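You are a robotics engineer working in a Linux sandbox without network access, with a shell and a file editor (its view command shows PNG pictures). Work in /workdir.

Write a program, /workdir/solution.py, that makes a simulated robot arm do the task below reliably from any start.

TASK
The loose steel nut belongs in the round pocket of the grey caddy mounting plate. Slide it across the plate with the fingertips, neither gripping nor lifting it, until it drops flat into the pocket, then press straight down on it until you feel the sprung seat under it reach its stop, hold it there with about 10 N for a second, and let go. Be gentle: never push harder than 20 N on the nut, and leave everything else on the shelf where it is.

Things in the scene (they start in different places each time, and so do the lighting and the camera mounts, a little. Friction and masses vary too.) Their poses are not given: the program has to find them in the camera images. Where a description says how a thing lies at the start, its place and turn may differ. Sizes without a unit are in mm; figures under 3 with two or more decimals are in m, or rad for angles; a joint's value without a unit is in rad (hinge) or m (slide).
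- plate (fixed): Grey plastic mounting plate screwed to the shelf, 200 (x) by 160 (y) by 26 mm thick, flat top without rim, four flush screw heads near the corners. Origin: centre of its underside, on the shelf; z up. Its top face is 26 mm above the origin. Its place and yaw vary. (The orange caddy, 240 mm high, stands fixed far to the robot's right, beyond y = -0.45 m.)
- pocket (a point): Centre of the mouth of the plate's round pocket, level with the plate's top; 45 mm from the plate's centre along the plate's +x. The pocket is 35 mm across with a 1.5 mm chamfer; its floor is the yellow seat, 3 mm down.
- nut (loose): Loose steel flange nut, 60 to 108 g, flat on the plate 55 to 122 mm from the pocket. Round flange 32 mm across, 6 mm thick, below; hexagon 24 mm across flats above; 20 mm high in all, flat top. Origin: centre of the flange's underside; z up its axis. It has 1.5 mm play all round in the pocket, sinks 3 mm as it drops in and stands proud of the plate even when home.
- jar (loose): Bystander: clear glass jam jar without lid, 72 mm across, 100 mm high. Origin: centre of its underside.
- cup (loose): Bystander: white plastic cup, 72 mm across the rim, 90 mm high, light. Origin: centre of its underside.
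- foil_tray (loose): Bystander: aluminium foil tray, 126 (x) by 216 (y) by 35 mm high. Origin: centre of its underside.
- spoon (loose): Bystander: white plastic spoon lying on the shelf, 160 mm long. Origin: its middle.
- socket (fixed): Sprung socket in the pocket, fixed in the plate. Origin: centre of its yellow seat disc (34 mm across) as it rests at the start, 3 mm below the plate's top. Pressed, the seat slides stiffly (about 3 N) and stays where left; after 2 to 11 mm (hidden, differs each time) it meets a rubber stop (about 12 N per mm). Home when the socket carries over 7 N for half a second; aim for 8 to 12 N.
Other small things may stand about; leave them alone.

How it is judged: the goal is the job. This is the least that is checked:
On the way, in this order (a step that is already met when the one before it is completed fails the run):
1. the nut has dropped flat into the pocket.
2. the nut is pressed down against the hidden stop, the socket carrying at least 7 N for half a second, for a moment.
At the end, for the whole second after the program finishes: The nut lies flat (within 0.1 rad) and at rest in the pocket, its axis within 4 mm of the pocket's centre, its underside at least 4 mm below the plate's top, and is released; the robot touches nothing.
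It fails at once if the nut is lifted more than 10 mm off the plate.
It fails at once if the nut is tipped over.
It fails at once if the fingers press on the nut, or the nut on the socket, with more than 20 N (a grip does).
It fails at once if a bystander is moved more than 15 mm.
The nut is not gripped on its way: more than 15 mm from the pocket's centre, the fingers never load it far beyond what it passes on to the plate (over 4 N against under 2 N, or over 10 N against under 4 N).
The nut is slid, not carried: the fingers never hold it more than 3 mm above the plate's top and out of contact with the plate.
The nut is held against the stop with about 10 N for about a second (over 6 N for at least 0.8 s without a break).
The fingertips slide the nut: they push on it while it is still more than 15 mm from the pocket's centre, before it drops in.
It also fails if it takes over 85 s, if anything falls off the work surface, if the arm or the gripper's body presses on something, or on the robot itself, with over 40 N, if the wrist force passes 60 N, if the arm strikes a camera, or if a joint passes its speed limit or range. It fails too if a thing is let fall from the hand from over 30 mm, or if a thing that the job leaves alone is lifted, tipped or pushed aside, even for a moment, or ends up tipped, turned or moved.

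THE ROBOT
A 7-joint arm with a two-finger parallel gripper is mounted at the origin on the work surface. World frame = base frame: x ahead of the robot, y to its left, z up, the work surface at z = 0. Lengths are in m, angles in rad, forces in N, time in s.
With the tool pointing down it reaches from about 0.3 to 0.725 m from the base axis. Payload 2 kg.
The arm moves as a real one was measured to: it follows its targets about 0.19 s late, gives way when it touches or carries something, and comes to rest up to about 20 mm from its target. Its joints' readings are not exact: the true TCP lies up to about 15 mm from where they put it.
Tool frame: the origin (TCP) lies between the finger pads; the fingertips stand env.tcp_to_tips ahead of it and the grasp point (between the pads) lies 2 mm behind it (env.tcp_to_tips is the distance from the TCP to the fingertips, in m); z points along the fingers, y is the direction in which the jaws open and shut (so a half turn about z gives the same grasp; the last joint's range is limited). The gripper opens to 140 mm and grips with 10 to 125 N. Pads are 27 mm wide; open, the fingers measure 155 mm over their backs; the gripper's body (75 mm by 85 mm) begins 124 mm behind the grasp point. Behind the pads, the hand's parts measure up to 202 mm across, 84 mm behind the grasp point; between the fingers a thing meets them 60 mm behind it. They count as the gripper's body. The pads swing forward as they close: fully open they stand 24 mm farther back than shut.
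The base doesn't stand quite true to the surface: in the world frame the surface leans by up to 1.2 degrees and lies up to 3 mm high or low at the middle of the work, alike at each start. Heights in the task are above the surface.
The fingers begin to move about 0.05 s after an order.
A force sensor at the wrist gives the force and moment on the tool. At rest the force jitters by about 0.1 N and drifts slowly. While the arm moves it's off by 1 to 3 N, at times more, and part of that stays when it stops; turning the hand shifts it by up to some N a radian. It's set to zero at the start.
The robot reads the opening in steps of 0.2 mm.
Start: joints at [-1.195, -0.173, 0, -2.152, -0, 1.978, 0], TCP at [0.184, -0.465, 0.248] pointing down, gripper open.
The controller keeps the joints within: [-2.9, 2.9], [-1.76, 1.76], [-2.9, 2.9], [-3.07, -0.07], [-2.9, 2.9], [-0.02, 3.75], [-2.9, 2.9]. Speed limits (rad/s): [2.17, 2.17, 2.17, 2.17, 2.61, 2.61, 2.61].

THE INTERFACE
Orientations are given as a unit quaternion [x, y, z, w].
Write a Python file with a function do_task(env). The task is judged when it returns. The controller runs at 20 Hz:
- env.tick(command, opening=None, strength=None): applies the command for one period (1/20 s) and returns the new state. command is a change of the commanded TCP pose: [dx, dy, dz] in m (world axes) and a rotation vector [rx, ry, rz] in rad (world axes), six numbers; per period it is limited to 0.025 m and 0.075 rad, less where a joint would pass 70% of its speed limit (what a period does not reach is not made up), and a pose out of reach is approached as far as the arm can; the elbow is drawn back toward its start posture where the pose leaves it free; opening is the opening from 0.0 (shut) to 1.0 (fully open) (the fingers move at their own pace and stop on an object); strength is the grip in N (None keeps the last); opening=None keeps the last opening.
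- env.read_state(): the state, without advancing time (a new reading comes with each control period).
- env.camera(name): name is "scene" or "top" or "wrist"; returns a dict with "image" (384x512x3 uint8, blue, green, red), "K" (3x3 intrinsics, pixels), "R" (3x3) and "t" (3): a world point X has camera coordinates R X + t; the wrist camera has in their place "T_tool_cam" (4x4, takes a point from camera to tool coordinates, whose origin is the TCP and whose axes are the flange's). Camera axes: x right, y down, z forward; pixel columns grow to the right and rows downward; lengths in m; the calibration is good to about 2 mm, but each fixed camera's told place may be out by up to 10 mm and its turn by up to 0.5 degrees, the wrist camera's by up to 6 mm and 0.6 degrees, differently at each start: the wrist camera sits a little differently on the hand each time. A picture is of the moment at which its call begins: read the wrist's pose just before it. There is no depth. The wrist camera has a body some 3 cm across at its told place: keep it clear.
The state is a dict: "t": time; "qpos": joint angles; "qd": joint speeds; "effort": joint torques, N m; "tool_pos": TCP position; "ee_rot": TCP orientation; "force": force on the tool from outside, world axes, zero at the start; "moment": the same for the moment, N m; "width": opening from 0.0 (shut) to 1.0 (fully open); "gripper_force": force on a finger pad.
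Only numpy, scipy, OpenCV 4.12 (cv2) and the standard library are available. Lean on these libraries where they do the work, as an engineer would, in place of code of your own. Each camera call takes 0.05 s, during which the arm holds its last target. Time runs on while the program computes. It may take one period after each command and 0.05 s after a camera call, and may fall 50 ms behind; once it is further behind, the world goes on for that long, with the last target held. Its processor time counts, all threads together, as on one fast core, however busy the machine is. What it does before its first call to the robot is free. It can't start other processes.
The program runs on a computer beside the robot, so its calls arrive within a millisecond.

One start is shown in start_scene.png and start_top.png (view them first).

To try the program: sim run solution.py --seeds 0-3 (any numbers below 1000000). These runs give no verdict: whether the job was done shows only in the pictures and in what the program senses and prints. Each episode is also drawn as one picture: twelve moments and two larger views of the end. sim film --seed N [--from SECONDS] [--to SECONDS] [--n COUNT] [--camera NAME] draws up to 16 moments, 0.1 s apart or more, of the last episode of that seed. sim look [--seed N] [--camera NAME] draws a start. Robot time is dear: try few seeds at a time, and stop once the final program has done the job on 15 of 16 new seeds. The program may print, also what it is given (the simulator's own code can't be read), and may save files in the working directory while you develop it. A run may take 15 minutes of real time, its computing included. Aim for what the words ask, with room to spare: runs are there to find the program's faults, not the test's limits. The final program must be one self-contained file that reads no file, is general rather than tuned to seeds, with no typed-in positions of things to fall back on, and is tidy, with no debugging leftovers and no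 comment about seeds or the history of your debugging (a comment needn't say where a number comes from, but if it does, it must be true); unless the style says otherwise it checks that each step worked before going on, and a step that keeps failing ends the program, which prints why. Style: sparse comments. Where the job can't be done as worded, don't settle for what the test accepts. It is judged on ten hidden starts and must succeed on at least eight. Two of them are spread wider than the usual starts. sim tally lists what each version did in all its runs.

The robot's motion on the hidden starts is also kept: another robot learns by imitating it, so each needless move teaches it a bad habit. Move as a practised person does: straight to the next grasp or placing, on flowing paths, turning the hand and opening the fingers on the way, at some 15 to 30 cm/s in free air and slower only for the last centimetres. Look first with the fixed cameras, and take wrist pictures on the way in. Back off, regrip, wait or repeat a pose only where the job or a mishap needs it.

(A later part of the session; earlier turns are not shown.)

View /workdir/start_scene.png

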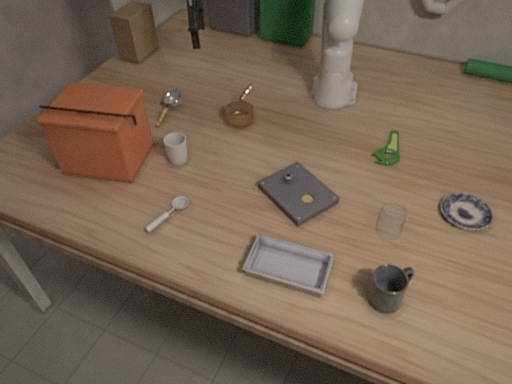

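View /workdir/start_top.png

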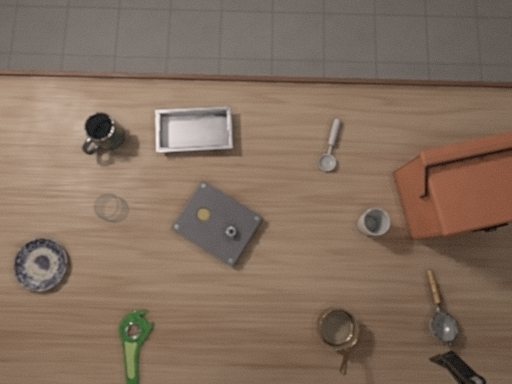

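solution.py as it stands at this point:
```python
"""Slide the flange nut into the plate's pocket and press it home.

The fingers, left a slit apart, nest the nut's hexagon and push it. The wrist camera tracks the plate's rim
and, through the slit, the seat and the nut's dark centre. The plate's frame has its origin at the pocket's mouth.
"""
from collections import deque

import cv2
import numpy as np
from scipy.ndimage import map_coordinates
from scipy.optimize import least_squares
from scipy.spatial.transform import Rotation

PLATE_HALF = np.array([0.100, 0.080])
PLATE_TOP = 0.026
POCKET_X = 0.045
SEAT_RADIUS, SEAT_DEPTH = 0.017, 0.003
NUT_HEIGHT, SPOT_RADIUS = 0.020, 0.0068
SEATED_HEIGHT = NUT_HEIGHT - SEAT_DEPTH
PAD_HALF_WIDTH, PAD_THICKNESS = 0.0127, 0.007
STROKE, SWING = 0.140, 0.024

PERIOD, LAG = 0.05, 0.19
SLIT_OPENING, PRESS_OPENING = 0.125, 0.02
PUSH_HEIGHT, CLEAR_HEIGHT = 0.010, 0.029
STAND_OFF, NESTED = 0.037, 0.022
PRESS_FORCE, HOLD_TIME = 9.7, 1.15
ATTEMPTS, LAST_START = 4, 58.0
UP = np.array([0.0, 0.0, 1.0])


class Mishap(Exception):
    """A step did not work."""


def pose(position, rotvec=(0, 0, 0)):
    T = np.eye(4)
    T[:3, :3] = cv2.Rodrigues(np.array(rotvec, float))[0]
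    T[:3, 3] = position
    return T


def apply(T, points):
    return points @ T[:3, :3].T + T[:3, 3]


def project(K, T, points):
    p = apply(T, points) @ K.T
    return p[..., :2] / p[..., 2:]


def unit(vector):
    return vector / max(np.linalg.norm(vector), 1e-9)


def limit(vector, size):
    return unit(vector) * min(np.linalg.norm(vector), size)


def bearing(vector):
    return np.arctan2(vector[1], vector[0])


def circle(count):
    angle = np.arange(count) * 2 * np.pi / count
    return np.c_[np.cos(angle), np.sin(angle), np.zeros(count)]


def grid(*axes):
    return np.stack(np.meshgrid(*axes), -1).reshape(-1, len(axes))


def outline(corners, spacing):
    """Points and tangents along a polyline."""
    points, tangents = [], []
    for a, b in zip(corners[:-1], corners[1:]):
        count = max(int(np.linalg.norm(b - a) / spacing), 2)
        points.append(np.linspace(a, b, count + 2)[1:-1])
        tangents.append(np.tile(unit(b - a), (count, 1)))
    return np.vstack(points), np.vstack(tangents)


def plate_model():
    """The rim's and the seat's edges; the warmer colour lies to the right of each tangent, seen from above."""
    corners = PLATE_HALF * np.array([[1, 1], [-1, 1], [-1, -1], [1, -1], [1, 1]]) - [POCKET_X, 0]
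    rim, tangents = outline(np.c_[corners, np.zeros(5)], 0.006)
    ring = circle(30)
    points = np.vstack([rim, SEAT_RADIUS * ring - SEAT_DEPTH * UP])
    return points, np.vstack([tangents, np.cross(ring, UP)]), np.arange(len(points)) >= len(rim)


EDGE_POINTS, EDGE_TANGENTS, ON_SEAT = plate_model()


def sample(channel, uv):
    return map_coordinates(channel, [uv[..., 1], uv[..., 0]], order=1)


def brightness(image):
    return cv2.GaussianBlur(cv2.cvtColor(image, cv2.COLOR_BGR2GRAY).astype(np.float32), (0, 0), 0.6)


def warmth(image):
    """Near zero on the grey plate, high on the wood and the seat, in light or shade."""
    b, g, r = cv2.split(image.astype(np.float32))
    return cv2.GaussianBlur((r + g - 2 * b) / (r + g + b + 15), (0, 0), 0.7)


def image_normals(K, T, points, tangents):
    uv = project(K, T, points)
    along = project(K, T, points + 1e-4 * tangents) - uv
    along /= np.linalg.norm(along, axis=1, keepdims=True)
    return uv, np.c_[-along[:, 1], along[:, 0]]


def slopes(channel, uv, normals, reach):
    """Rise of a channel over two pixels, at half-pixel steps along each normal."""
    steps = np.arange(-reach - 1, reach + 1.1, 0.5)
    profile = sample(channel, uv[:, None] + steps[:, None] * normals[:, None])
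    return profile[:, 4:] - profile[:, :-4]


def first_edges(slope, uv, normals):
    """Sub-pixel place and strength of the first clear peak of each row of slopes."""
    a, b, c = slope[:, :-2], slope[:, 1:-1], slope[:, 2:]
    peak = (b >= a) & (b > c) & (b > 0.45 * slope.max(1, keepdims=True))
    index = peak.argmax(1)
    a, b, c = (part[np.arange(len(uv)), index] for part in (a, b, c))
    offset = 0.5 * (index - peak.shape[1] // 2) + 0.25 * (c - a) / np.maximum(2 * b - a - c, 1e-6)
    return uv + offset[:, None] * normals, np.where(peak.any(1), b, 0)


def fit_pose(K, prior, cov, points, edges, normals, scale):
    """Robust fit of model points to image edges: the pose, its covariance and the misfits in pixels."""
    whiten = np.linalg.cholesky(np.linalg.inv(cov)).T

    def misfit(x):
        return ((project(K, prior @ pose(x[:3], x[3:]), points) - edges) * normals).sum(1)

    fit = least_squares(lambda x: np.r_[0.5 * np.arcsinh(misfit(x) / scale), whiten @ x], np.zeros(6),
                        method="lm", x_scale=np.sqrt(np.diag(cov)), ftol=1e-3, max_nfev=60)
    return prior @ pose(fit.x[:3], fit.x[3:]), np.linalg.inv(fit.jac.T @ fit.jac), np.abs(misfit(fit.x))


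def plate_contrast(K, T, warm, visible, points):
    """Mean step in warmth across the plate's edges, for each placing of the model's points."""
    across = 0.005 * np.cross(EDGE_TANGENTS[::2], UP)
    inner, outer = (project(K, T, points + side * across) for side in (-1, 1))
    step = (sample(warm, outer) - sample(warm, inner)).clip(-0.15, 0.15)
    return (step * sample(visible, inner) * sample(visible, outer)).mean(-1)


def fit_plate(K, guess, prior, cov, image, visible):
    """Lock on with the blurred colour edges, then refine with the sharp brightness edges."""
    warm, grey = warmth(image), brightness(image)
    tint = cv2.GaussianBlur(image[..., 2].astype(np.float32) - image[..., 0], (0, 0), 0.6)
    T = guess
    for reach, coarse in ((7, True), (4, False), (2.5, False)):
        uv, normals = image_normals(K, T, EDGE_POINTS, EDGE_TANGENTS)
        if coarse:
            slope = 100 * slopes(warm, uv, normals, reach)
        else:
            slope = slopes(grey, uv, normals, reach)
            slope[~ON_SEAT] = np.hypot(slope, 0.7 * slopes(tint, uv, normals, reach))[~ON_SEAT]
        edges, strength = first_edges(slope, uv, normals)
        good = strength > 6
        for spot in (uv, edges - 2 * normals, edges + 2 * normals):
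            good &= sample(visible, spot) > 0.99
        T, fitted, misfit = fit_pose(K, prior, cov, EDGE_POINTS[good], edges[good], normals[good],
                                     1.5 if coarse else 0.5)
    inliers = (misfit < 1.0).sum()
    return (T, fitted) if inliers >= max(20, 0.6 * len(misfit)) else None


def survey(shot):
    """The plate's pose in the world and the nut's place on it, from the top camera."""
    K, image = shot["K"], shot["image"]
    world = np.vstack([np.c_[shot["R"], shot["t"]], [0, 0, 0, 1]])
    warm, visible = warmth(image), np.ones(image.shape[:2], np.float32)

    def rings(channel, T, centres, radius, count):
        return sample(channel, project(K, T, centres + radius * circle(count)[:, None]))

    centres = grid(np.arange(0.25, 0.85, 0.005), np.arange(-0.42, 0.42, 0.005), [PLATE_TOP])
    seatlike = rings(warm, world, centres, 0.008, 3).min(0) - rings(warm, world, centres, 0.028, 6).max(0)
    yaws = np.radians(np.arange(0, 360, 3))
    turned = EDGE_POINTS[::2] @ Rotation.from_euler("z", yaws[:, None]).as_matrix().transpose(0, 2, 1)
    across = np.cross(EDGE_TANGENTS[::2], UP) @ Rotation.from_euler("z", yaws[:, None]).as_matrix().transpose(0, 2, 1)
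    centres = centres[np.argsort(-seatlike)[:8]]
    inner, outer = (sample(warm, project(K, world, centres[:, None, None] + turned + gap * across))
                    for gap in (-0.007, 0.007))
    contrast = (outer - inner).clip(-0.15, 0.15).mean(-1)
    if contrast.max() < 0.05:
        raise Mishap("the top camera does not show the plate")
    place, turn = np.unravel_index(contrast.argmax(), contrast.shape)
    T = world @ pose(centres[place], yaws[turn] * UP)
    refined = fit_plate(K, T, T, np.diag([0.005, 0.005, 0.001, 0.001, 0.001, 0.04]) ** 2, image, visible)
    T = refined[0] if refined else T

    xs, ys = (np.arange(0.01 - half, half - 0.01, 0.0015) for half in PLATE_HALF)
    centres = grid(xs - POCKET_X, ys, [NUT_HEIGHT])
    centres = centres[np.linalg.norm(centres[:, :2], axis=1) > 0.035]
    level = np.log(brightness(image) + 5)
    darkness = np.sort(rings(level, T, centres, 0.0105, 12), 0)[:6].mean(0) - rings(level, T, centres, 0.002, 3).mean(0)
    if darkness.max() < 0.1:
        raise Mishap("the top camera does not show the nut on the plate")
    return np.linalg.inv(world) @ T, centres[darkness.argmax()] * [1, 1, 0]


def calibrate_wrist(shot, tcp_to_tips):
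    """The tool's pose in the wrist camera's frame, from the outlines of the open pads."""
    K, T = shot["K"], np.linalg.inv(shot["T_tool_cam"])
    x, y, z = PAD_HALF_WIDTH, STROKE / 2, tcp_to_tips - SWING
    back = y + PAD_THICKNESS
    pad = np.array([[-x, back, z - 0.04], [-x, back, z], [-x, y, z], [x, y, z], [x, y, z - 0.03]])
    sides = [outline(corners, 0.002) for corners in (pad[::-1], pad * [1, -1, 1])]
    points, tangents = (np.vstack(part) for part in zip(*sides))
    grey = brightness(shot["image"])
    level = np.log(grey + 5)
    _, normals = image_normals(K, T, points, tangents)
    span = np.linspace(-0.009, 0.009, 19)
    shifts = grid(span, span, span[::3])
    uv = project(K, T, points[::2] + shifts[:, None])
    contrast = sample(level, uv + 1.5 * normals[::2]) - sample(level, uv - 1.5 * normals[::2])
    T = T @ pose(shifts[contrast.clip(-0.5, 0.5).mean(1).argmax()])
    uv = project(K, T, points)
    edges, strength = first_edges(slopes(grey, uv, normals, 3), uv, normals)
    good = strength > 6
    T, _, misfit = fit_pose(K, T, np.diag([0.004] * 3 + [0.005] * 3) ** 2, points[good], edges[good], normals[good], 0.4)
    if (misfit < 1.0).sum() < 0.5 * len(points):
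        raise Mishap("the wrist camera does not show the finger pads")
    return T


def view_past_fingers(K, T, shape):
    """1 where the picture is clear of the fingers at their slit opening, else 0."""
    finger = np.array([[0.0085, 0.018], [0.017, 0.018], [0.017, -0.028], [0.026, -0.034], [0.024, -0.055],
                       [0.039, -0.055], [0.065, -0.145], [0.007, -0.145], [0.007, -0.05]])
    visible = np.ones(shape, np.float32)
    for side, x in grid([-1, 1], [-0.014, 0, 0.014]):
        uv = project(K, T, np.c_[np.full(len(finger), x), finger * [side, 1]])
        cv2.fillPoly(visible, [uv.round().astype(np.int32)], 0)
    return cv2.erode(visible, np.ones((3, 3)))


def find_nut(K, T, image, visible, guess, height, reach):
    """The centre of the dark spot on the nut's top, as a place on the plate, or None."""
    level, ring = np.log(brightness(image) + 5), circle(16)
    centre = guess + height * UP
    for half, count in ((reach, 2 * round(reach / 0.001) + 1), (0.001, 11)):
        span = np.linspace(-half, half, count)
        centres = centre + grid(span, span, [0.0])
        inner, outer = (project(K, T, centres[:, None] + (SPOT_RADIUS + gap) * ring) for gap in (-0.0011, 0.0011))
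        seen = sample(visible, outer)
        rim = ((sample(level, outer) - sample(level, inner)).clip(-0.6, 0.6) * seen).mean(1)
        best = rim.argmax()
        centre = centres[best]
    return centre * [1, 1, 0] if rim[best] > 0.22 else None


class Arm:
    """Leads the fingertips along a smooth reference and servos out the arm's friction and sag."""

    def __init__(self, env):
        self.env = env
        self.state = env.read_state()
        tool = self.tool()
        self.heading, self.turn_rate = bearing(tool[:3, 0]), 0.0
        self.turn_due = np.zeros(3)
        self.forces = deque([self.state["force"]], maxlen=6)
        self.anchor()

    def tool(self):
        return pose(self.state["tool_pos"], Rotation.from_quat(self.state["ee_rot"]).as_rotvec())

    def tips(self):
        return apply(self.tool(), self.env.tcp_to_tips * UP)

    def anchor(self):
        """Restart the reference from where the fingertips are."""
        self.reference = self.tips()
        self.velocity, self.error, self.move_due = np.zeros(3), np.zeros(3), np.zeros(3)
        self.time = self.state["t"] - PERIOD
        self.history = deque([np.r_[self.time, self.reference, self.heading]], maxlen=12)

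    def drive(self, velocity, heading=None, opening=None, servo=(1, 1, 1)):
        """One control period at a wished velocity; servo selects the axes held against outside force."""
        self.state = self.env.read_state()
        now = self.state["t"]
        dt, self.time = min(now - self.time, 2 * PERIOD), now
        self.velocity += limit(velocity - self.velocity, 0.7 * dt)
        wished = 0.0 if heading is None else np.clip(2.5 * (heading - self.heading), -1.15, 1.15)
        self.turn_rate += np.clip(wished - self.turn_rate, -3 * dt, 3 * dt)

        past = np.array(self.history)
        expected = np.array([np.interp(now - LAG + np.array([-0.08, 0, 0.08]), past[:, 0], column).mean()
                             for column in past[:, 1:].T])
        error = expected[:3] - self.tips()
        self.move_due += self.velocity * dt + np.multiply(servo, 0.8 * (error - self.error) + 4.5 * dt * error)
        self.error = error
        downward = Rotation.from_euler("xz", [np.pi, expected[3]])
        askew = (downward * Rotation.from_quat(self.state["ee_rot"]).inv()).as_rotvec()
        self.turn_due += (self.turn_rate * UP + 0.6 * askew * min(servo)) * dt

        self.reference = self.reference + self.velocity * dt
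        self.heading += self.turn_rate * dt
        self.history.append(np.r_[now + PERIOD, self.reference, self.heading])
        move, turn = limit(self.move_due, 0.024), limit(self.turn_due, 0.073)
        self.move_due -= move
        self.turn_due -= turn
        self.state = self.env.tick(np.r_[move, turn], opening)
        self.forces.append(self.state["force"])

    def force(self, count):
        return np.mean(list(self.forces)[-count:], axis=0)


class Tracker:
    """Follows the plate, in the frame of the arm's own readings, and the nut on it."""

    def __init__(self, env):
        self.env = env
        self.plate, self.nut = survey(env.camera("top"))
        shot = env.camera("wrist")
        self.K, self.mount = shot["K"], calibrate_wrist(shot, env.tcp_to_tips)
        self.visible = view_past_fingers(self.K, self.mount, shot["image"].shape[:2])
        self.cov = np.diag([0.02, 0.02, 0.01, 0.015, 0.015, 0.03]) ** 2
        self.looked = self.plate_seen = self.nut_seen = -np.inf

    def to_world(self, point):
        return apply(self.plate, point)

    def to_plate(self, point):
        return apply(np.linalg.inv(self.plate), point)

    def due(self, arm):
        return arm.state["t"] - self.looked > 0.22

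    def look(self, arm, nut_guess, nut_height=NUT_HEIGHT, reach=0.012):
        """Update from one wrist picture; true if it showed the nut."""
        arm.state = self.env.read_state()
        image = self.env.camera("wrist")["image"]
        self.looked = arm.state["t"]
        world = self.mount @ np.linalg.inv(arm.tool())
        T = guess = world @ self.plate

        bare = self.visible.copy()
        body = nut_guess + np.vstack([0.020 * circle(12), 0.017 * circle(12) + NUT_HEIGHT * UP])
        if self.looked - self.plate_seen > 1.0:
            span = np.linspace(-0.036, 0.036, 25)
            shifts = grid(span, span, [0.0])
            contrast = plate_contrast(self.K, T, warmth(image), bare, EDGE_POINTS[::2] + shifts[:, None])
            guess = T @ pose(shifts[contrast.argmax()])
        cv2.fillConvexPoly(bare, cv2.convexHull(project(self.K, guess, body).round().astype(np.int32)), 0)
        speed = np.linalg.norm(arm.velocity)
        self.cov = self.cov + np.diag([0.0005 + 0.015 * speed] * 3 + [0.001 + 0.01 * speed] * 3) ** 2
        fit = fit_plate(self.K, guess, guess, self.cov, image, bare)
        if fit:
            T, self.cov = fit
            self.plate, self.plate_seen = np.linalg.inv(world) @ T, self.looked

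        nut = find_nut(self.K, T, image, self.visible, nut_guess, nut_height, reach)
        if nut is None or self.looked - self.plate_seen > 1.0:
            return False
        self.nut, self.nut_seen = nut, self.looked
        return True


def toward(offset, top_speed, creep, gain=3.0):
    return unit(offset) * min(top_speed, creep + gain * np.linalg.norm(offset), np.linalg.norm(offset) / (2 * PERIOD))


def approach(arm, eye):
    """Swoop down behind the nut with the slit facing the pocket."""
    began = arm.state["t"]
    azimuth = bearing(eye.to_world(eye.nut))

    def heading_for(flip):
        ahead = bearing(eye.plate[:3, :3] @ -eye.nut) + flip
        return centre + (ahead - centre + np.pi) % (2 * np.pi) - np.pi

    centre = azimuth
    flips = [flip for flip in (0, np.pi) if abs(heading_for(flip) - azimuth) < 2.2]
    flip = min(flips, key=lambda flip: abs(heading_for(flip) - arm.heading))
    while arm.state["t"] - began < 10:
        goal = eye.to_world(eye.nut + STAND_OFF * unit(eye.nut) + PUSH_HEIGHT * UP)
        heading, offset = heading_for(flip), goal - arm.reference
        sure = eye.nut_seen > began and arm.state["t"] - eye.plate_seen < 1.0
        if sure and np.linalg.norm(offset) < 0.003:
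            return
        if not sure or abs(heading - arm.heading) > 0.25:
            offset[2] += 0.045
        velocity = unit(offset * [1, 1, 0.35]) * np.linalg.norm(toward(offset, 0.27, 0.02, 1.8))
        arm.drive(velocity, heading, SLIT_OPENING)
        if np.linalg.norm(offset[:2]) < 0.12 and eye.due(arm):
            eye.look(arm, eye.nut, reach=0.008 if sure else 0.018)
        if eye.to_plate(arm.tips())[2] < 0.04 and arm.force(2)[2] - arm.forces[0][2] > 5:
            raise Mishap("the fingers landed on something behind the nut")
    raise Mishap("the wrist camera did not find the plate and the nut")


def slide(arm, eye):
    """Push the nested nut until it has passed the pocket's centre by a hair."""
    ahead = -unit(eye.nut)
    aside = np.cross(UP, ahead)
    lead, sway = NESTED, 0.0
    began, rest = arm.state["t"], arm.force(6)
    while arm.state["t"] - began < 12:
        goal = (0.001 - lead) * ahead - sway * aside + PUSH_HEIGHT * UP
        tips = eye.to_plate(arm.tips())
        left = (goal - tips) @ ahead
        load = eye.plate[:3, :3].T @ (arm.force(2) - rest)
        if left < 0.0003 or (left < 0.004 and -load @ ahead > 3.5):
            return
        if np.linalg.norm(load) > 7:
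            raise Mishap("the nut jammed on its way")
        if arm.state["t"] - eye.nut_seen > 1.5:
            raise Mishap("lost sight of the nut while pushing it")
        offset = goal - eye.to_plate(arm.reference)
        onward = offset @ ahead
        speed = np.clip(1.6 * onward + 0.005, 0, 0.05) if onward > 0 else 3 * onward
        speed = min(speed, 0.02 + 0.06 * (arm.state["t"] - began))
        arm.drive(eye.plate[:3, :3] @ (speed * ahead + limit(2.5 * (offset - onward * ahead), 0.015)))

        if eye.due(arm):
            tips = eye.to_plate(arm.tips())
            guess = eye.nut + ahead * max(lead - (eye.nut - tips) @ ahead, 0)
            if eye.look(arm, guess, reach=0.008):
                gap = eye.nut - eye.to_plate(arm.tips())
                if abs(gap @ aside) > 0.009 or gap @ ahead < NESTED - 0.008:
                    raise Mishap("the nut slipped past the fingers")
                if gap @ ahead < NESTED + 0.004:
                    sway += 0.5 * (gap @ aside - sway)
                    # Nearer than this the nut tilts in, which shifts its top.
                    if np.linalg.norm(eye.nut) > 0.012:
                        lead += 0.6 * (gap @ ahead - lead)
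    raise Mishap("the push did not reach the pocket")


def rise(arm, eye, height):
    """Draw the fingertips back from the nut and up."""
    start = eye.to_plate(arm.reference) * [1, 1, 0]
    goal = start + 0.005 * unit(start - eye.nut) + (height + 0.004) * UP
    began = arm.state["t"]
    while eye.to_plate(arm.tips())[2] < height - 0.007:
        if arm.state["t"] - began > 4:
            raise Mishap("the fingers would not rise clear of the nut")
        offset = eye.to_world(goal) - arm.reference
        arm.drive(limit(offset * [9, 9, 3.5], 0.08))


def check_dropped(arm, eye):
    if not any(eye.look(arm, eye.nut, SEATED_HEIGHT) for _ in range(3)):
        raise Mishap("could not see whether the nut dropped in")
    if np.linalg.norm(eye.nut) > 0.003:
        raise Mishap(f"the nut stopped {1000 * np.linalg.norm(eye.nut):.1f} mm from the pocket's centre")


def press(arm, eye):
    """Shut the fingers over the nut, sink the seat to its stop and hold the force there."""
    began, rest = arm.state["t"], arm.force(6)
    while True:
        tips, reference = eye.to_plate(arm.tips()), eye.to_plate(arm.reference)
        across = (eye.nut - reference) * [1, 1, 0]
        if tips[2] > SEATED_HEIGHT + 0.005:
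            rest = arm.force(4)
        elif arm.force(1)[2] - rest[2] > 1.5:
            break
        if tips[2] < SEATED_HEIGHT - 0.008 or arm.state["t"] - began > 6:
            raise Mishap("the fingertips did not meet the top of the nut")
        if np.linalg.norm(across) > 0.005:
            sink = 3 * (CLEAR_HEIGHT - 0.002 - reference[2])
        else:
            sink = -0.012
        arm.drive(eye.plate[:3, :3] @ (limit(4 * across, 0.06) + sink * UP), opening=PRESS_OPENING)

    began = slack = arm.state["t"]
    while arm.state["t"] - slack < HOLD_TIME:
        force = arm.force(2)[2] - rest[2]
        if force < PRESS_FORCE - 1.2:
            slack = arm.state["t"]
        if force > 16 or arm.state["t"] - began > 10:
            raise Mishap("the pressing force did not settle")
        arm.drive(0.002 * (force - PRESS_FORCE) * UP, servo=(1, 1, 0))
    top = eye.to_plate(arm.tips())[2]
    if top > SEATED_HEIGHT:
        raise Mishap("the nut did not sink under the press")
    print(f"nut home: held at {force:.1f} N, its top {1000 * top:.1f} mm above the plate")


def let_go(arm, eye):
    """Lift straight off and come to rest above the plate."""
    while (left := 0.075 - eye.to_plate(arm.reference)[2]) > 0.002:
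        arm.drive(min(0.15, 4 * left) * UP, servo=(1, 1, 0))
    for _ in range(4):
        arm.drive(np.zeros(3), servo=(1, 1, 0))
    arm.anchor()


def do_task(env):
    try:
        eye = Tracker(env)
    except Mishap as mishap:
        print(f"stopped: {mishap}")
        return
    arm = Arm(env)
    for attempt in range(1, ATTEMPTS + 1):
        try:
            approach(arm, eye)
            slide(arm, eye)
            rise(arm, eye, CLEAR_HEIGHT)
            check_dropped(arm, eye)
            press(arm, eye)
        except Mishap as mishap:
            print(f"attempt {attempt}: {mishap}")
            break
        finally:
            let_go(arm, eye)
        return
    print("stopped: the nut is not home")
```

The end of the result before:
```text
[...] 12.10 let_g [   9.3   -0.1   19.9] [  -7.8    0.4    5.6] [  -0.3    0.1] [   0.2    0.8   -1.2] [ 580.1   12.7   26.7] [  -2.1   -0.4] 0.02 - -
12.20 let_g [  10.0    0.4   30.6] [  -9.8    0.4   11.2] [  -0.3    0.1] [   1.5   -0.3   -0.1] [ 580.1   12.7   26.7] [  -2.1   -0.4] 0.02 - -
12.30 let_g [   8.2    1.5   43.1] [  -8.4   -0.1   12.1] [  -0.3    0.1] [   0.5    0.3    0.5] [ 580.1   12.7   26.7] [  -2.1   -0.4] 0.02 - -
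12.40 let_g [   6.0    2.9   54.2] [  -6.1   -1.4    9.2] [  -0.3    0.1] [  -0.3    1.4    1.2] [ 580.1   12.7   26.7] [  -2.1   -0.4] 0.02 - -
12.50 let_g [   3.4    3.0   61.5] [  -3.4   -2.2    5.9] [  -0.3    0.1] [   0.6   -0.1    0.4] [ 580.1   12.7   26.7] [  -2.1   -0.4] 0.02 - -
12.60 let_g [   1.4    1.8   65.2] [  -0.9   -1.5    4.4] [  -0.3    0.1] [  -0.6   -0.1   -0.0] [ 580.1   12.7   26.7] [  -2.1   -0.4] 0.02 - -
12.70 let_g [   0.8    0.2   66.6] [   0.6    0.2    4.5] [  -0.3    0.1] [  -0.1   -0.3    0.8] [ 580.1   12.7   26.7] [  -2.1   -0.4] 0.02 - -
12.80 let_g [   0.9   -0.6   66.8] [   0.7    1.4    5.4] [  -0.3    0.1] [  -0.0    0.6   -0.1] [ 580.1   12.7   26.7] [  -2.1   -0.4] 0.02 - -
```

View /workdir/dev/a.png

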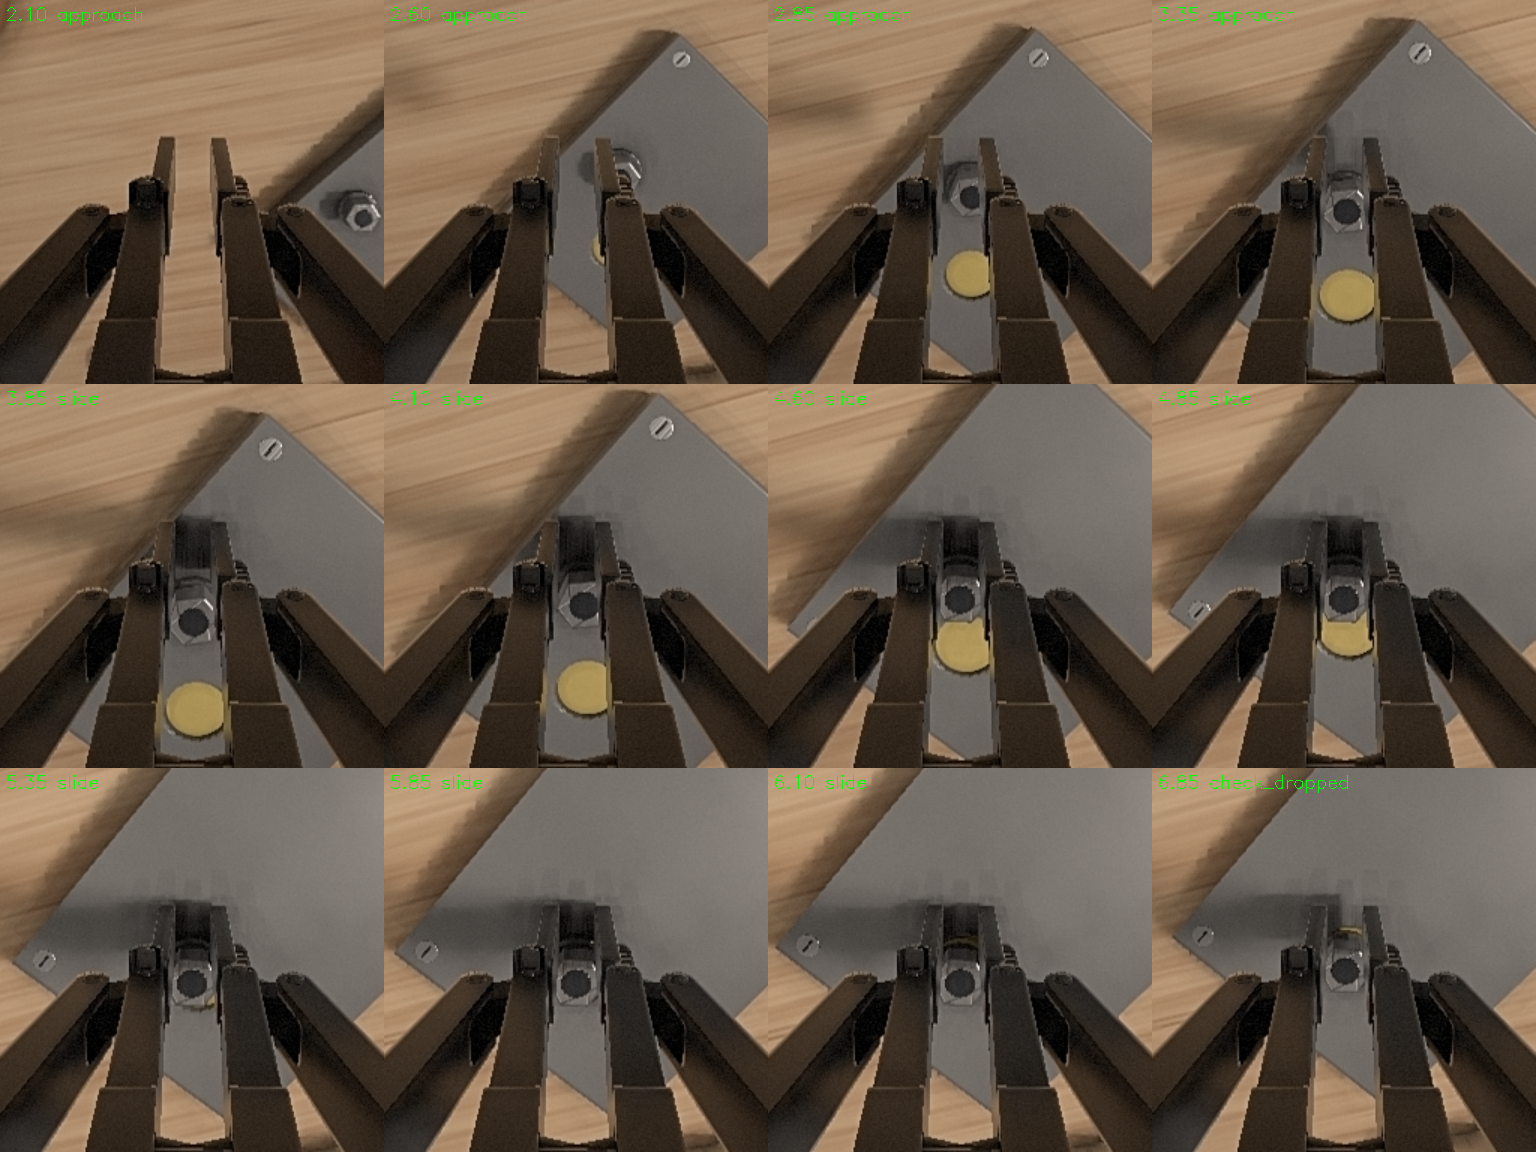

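```bash
cd /workdir; cat > dev/ident.py <<'E'
import sys,pickle;sys.path.insert(0,'.')
from solution import *
np.set_printoptions(precision=3,suppress=True,linewidth=200)
def series(ticks):
    t=np.array([k[0] for k in ticks]);u=np.cumsum([k[1] for k in ticks],0);x=np.array([k[2] for k in ticks]);return t,u+x[0],x
L=pickle.load(open('dev/rec_0.pkl','rb'))
S=[series([(k['s']['t'],k['c'][:3],k['s']['tool_pos']) for k in L['ticks'] if k['s']['t']<8.3])]
log=pickle.load(open('dev/e1.pkl','rb'))[0];q=np.array([l[0] for l in log]);dq=np.diff(q,axis=0,prepend=q[:1])
S.append(series([(l[2]['t'],d,l[2]['tool_pos']) for l,d in zip(log,dq) if l[2]['t']<13]))
def sim(p,t,u):
    w,z,Ld,db=p;h=.005;T=np.arange(t[0]-.05,t[-1]+h,h)
    cs=np.interp(T-Ld,np.ravel(np.c_[t-.05,t]),np.ravel(np.c_[np.r_[u[0],u[:-1]],u]))
    x=u[0];v=0;o=[]
    for c in cs:
        v+=h*(w*w*(c-x)-2*z*w*v);f=h*w*w*db*1e-3;v=np.sign(v)*max(abs(v)-f,0);x+=h*v;o.append(x)
    return np.interp(t,T,o)
for ax in range(3):
    def res(p): return np.concatenate([np.diff(sim(p,t,u[:,ax])-x[:,ax])*1e3 for t,u,x in S])
    f=least_squares(res,[8,.7,.02,2],loss='soft_l1',f_scale=.3,diff_step=1e-2);print(ax,f.x,np.std(f.fun))
E
python3 dev/ident.py
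cat > dev/bias.py <<'E'
import sys,pickle;sys.path.insert(0,'.')
import solution as S
from solution import *
np.set_printoptions(precision=1,suppress=True,linewidth=200)
S.STROKE=.1416;S.PAD_THICKNESS=.0067
A=[]
for k in range(12):
    w=pickle.load(open(f'dev/snap_{k}.pkl','rb'))['wrist'];A.append((np.linalg.inv(calibrate_wrist(w,.017))-w['T_tool_cam'])[:3,3]*1e3)
print(np.mean(A,0),np.std(A,0))
L=pickle.load(open('dev/rec_0.pkl','rb'))
for k1 in (-.04,0,.04,.08):
    def und(c):
        c=dict(c);c['image']=cv2.undistort(c['image'],c['K'],np.array([k1,0,0,0])) if k1 else c['image'];return c
    w=und(L['pics'][1][2]);K=w['K'];C=calibrate_wrist(w,.017);vis=view_past_fingers(K,C,(384,512));out=[]
    for n,s,c,ph,j in L['pics'][4:]:
        k=L['ticks'][min(j,len(L['ticks'])-1)];W=C@np.linalg.inv(pose(s['tool_pos'],Rotation.from_quat(s['ee_rot']).as_rotvec()));T=W@k['P'];v=vis.copy()
        cv2.fillConvexPoly(v,cv2.convexHull(project(K,T,k['nut']+np.vstack([0.020 * circle(12), 0.017 * circle(12) + NUT_HEIGHT * UP])).round().astype(np.int32)),0)
        for i in range(2): T=fit_plate(K,T,T,np.diag([.01]*3+[.03]*3)**2,und(c)['image'],v)[0]
        P=np.linalg.inv(W)@T;out.append([s['t'],apply(np.linalg.inv(T)@C,.017*UP)[2]*1e3,*np.degrees(P[:2,2]),P[2,3]*1e3])
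    print(k1);print(np.array(out).T)
E
python3 dev/bias.py
```

```text
0 [10.312  0.738  0.065  2.011] 0.5258589842967258
1 [10.444  0.674  0.08  -0.046] 0.26890908262462715
2 [8.036 0.512 0.07  5.805] 0.3664018063785215
[-1.1 -0.3  0. ] [2.6 2.2 2.5]
-0.04
[[  2.6   2.9   3.1   3.4   3.6   3.9   4.1   4.3   4.6   4.8   5.1   5.3   5.6   5.8   6.1   6.3   6.8]
 [108.6  67.   42.8  28.6  11.4   9.   12.5   9.    9.1   6.2   4.6   5.    5.2   5.4   3.2   1.8  17.9]
 [ -4.4  -5.5  -3.9  -3.3  -4.2  -3.9  -3.4  -3.3  -3.1  -2.1  -1.3  -1.1  -1.2  -1.2  -1.   -0.8  -0.7]
 [ -1.   -1.5  -1.5  -1.4  -1.4  -1.5  -1.9  -1.1  -1.5  -0.8  -0.   -0.2  -0.3  -0.4  -0.3  -0.1  -0.1]
 [ 26.3  25.7  27.2  27.6  27.7  28.   27.1  28.6  27.6  29.5  30.6  30.   30.   29.7  29.7  30.3  30.5]]
0
[[  2.6   2.9   3.1   3.4   3.6   3.9   4.1   4.3   4.6   4.8   5.1   5.3   5.6   5.8   6.1   6.3   6.8]
 [109.8  65.7  43.1  28.7  11.2   8.4  12.9   9.8   9.6   6.5   6.1   6.5   6.6   6.4   4.4   3.   19.3]
 [ -4.6  -4.2  -3.7  -3.   -3.5  -3.   -3.2  -3.2  -2.6  -1.6  -1.3  -1.4  -1.4  -1.   -1.1  -0.5  -0.8]
 [ -0.1  -1.1  -0.6  -0.5  -0.6  -0.5  -0.9  -0.5  -1.2  -0.5  -0.2  -0.3  -0.3  -0.3  -0.3  -0.1  -0.3]
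 [ 25.4  25.   27.   27.3  27.1  27.6  26.7  28.   26.6  28.9  29.   28.7  28.7  28.6  28.5  29.   29.1]]
0.04
[[  2.6   2.9   3.1   3.4   3.6   3.9   4.1   4.3   4.6   4.8   5.1   5.3   5.6   5.8   6.1   6.3   6.8]
 [111.   66.5  43.1  29.1  11.    8.2  14.4   9.7   7.9   7.1   7.2   7.3   7.4   7.2   5.2   4.2  20. ]
 [ -4.7  -3.7  -3.2  -2.7  -3.   -2.4  -3.3  -2.8  -1.8  -1.2  -1.2  -1.   -1.1  -0.7  -0.5  -0.1  -0.3]
 [  0.9  -0.8  -0.    0.2   0.3   0.3  -0.2   0.3  -0.2  -0.3  -0.1  -0.1  -0.1  -0.2  -0.2  -0.3  -0.1]
 [ 24.4  23.6  26.6  26.8  27.   27.1  25.7  27.9  27.8  28.   27.9  27.7  27.8  27.7  27.4  27.6  28.2]]
0.08
[[  2.6   2.9   3.1   3.4   3.6   3.9   4.1   4.3   4.6   4.8   5.1   5.3   5.6   5.8   6.1   6.3   6.8]
 [111.9  65.6  43.5  28.2  10.6   7.1  15.2  10.4   7.2   7.9   7.8   7.9   8.2   7.9   6.    4.9  20.7]
 [ -4.8  -2.7  -3.1  -2.2  -2.5  -1.7  -3.4  -2.8  -1.2  -1.   -0.9  -0.6  -0.8   0.2   0.4   0.8   0.4]
 [  1.7  -0.5   0.6   1.1   1.1   1.3   0.7   0.8   0.5  -0.1   0.    0.1   0.   -0.2  -0.   -0.6  -0.1]
 [ 23.7  22.9  26.2  27.3  26.8  27.5  25.3  27.4  28.1  27.   27.2  26.9  26.9  26.6  26.4  26.5  27.2]]
```

```bash
cd /workdir; sed -i 's/PAD_HALF_WIDTH, PAD_THICKNESS = 0.0127, 0.007/PAD_HALF_WIDTH, PAD_THICKNESS = 0.0127, 0.0067/; s/STROKE, SWING = 0.140, 0.024/STROKE, SWING = 0.1416, 0.024/' solution.py; cat > dev/bias2.py <<'E'
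import sys,pickle;sys.path.insert(0,'.')
import solution as S
from solution import *
np.set_printoptions(precision=2,suppress=True,linewidth=200)
L=pickle.load(open('dev/rec_0.pkl','rb'))
w=L['pics'][1][2];K=w['K'];C=calibrate_wrist(w,.017);vis=view_past_fingers(K,C,(384,512))
fp=S.fit_pose
def spy(K,prior,cov,p,e,n,sc):
    global OBS;OBS=(p,e,n);return fp(K,prior,cov,p,e,n,sc)
S.fit_pose=spy
ims=[]
Pg=L['ticks'][-1]['P']
for n,s,c,ph,j in [L['pics'][i] for i in (9,11,12,14)]:
    k=L['ticks'][j];W=C@np.linalg.inv(pose(s['tool_pos'],Rotation.from_quat(s['ee_rot']).as_rotvec()));v=vis.copy()
    P=pose(k['P'][:3,3],bearing(k['P'][:3,0])*UP);P=pose(P[:3,3]+[0,0,.002],np.radians([0.3,-1,0]))@pose([0,0,0],bearing(k['P'][:3,0])*UP);T=W@P
    cv2.fillConvexPoly(v,cv2.convexHull(project(K,T,k['nut']+np.vstack([0.020 * circle(12), 0.017 * circle(12) + NUT_HEIGHT * UP])).round().astype(np.int32)),0)
    for i in range(2): T=fit_plate(K,T,T,np.diag([.01]*3+[.0001,.0001,.03])**2,c['image'],v)[0]
    p,e,nn=OBS;m=((e-project(K,T,p))*nn).sum(1)
    print(s['t'],apply(np.linalg.inv(T)@C,.017*UP)[2]*1e3)
    im=cv2.resize(c['image'][90:384,140:480],None,fx=3,fy=3,interpolation=cv2.INTER_CUBIC)
    for q,f,u in zip(e,m,nn):
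        a=(q-[140,90]+.5)*3;cv2.line(im,tuple(a.astype(int)),tuple((a+u*f*25).astype(int)),(0,255,0));cv2.circle(im,tuple(a.astype(int)),1,(0,0,255),-1)
    ims.append(im)
cv2.imwrite('dev/a.png',np.vstack([np.hstack(ims[:2]),np.hstack(ims[2:])]))
E
python3 dev/bias2.py
```

View /workdir/dev/a.png

```text
3.85 3.7478390467420435
4.35 5.735959517949692
4.6 5.6299787534327645
5.1 5.943296202098741
```

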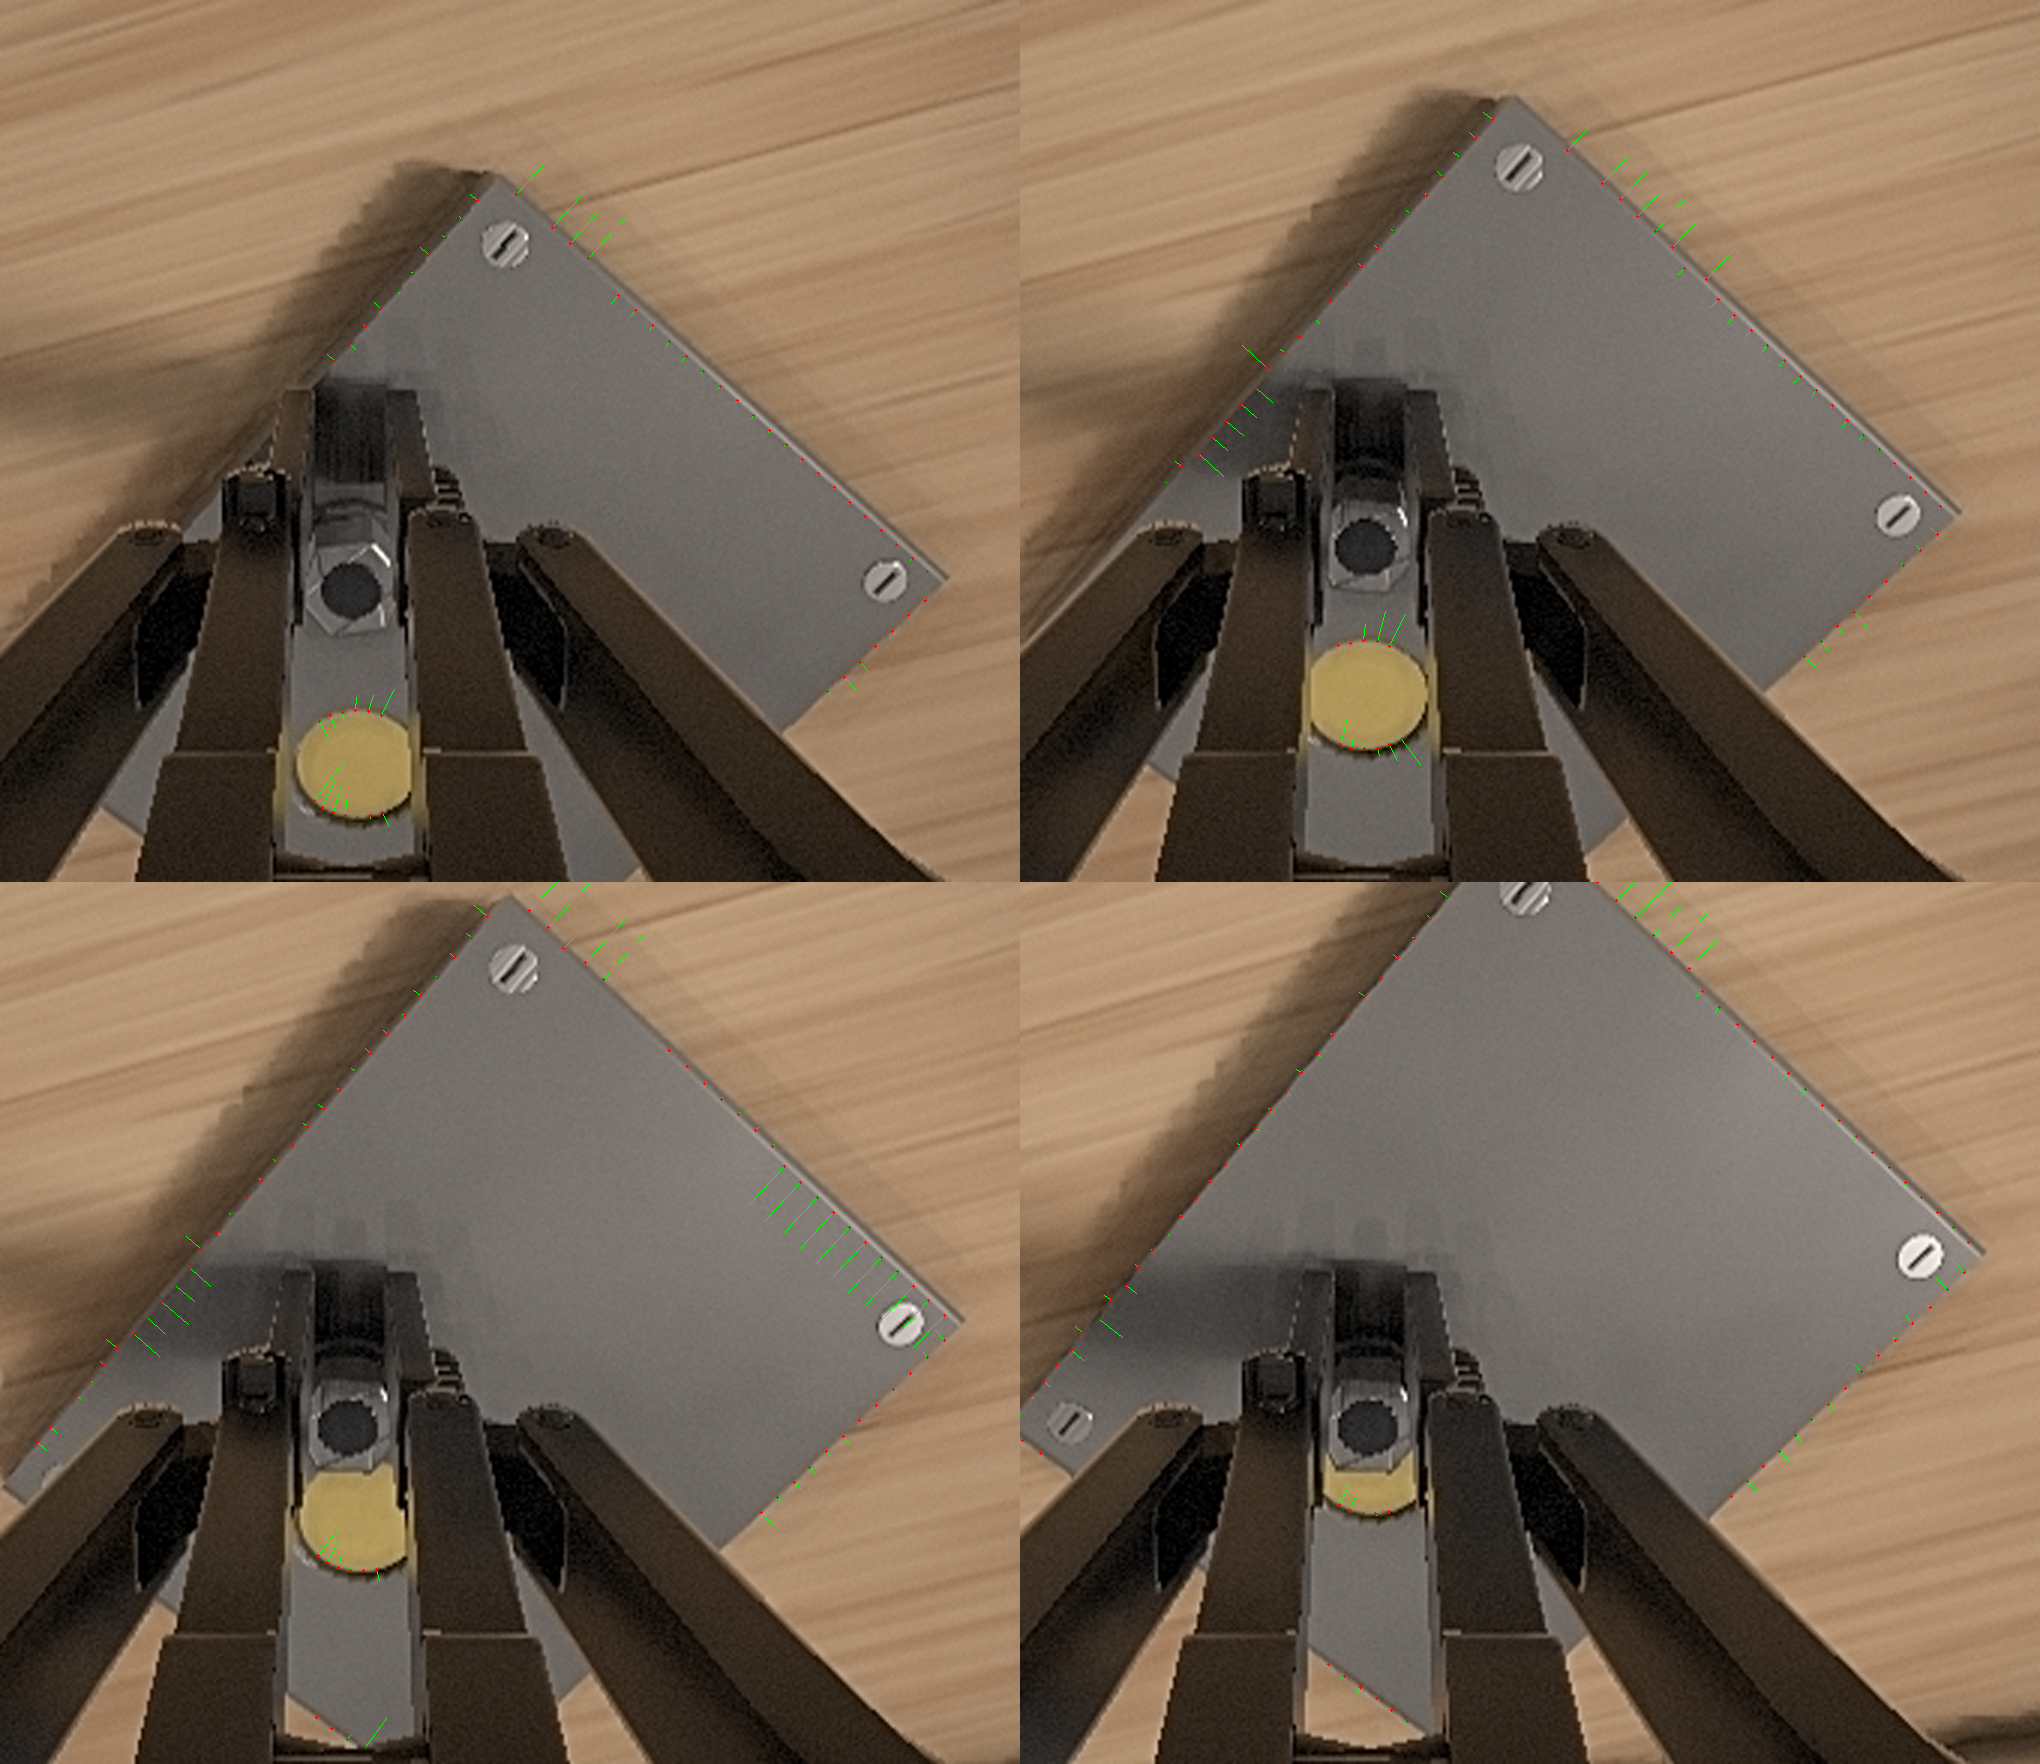

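```bash
cd /workdir; cat > dev/tune.py <<'E'
import numpy as np, itertools
G=np.array(list(itertools.product([0,.2,.4,.6,.8],[2,2.5,3,3.5,4.5],[0,.02,.04,.06,.09])));kp,ki,kd=G.T
def run(w,z,L,db):
    h=.005;x=np.zeros(len(G));v=x*0;u=x*0;e1=x*0;d1=x*0;buf=[u]*int((L+.025)/h);H=[(-1,0)];ref=0;vel=0;tl=-.05;E=[];
    for i in range(140):
        t=i*.05
        if i%5!=4:
            dt=t-tl;tl=t;want=-.1 if t<1 else -.02 if t<1.5 else 0 if t<2.5 else .04 if t<4 else .008 if t<5 else -.02 if t<5.5 else 0
            vel+=np.clip(want-vel,-.7*dt,.7*dt);a=np.array(H);e=np.interp(t-.19+np.array([-.08,0,.08]),*a.T).mean()-x
            d=(e-e1)/dt;u=u+vel*dt+kp*(e-e1)+ki*dt*e+kd*(d-d1);e1=e;d1=d;ref+=vel*dt;H.append((t+.05,ref))
            if t>1.2:E.append(e)
        for k in range(10):
            buf.append(u);c=buf.pop(0);v=v+h*(w*w*(c-x)-2*z*w*v);v=np.sign(v)*np.maximum(abs(v)-h*w*w*db*1e-3,0);x=x+h*v
    return np.sqrt(np.mean(np.square(E),0))*1e3
R=np.array([run(*p) for p in ((10.3,.74,.045,2),(10.4,.67,.06,.3),(8,.51,.05,5),(7.5,.5,.06,1))]).T
for i in np.argsort(R.sum(1))[:10]:print(G[i],R[i].round(2))
print(R[(kp==.8)&(ki==4.5)&(kd==0)])
E
python3 dev/tune.py
```

```text
[0.8  4.5  0.09] [0.69 0.2  1.75 1.03]
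[0.8  3.5  0.09] [0.75 0.19 1.83 0.97]
[0.6  4.5  0.09] [0.74 0.2  1.85 1.  ]
[0.8  3.   0.09] [0.8  0.19 1.9  0.95]
[0.8  3.5  0.06] [0.79 0.19 1.89 1.01]
[0.6  3.5  0.09] [0.8  0.19 1.94 0.95]
[0.8  4.5  0.06] [0.73 0.2  1.91 1.06]
[0.8  3.   0.06] [0.83 0.19 1.95 0.99]
[0.8  2.5  0.09] [0.85 0.18 2.   0.93]
[0.6  3.   0.09] [0.85 0.18 2.02 0.93]
[[0.86071525 0.30121729 2.42922756 1.39202261]]
```

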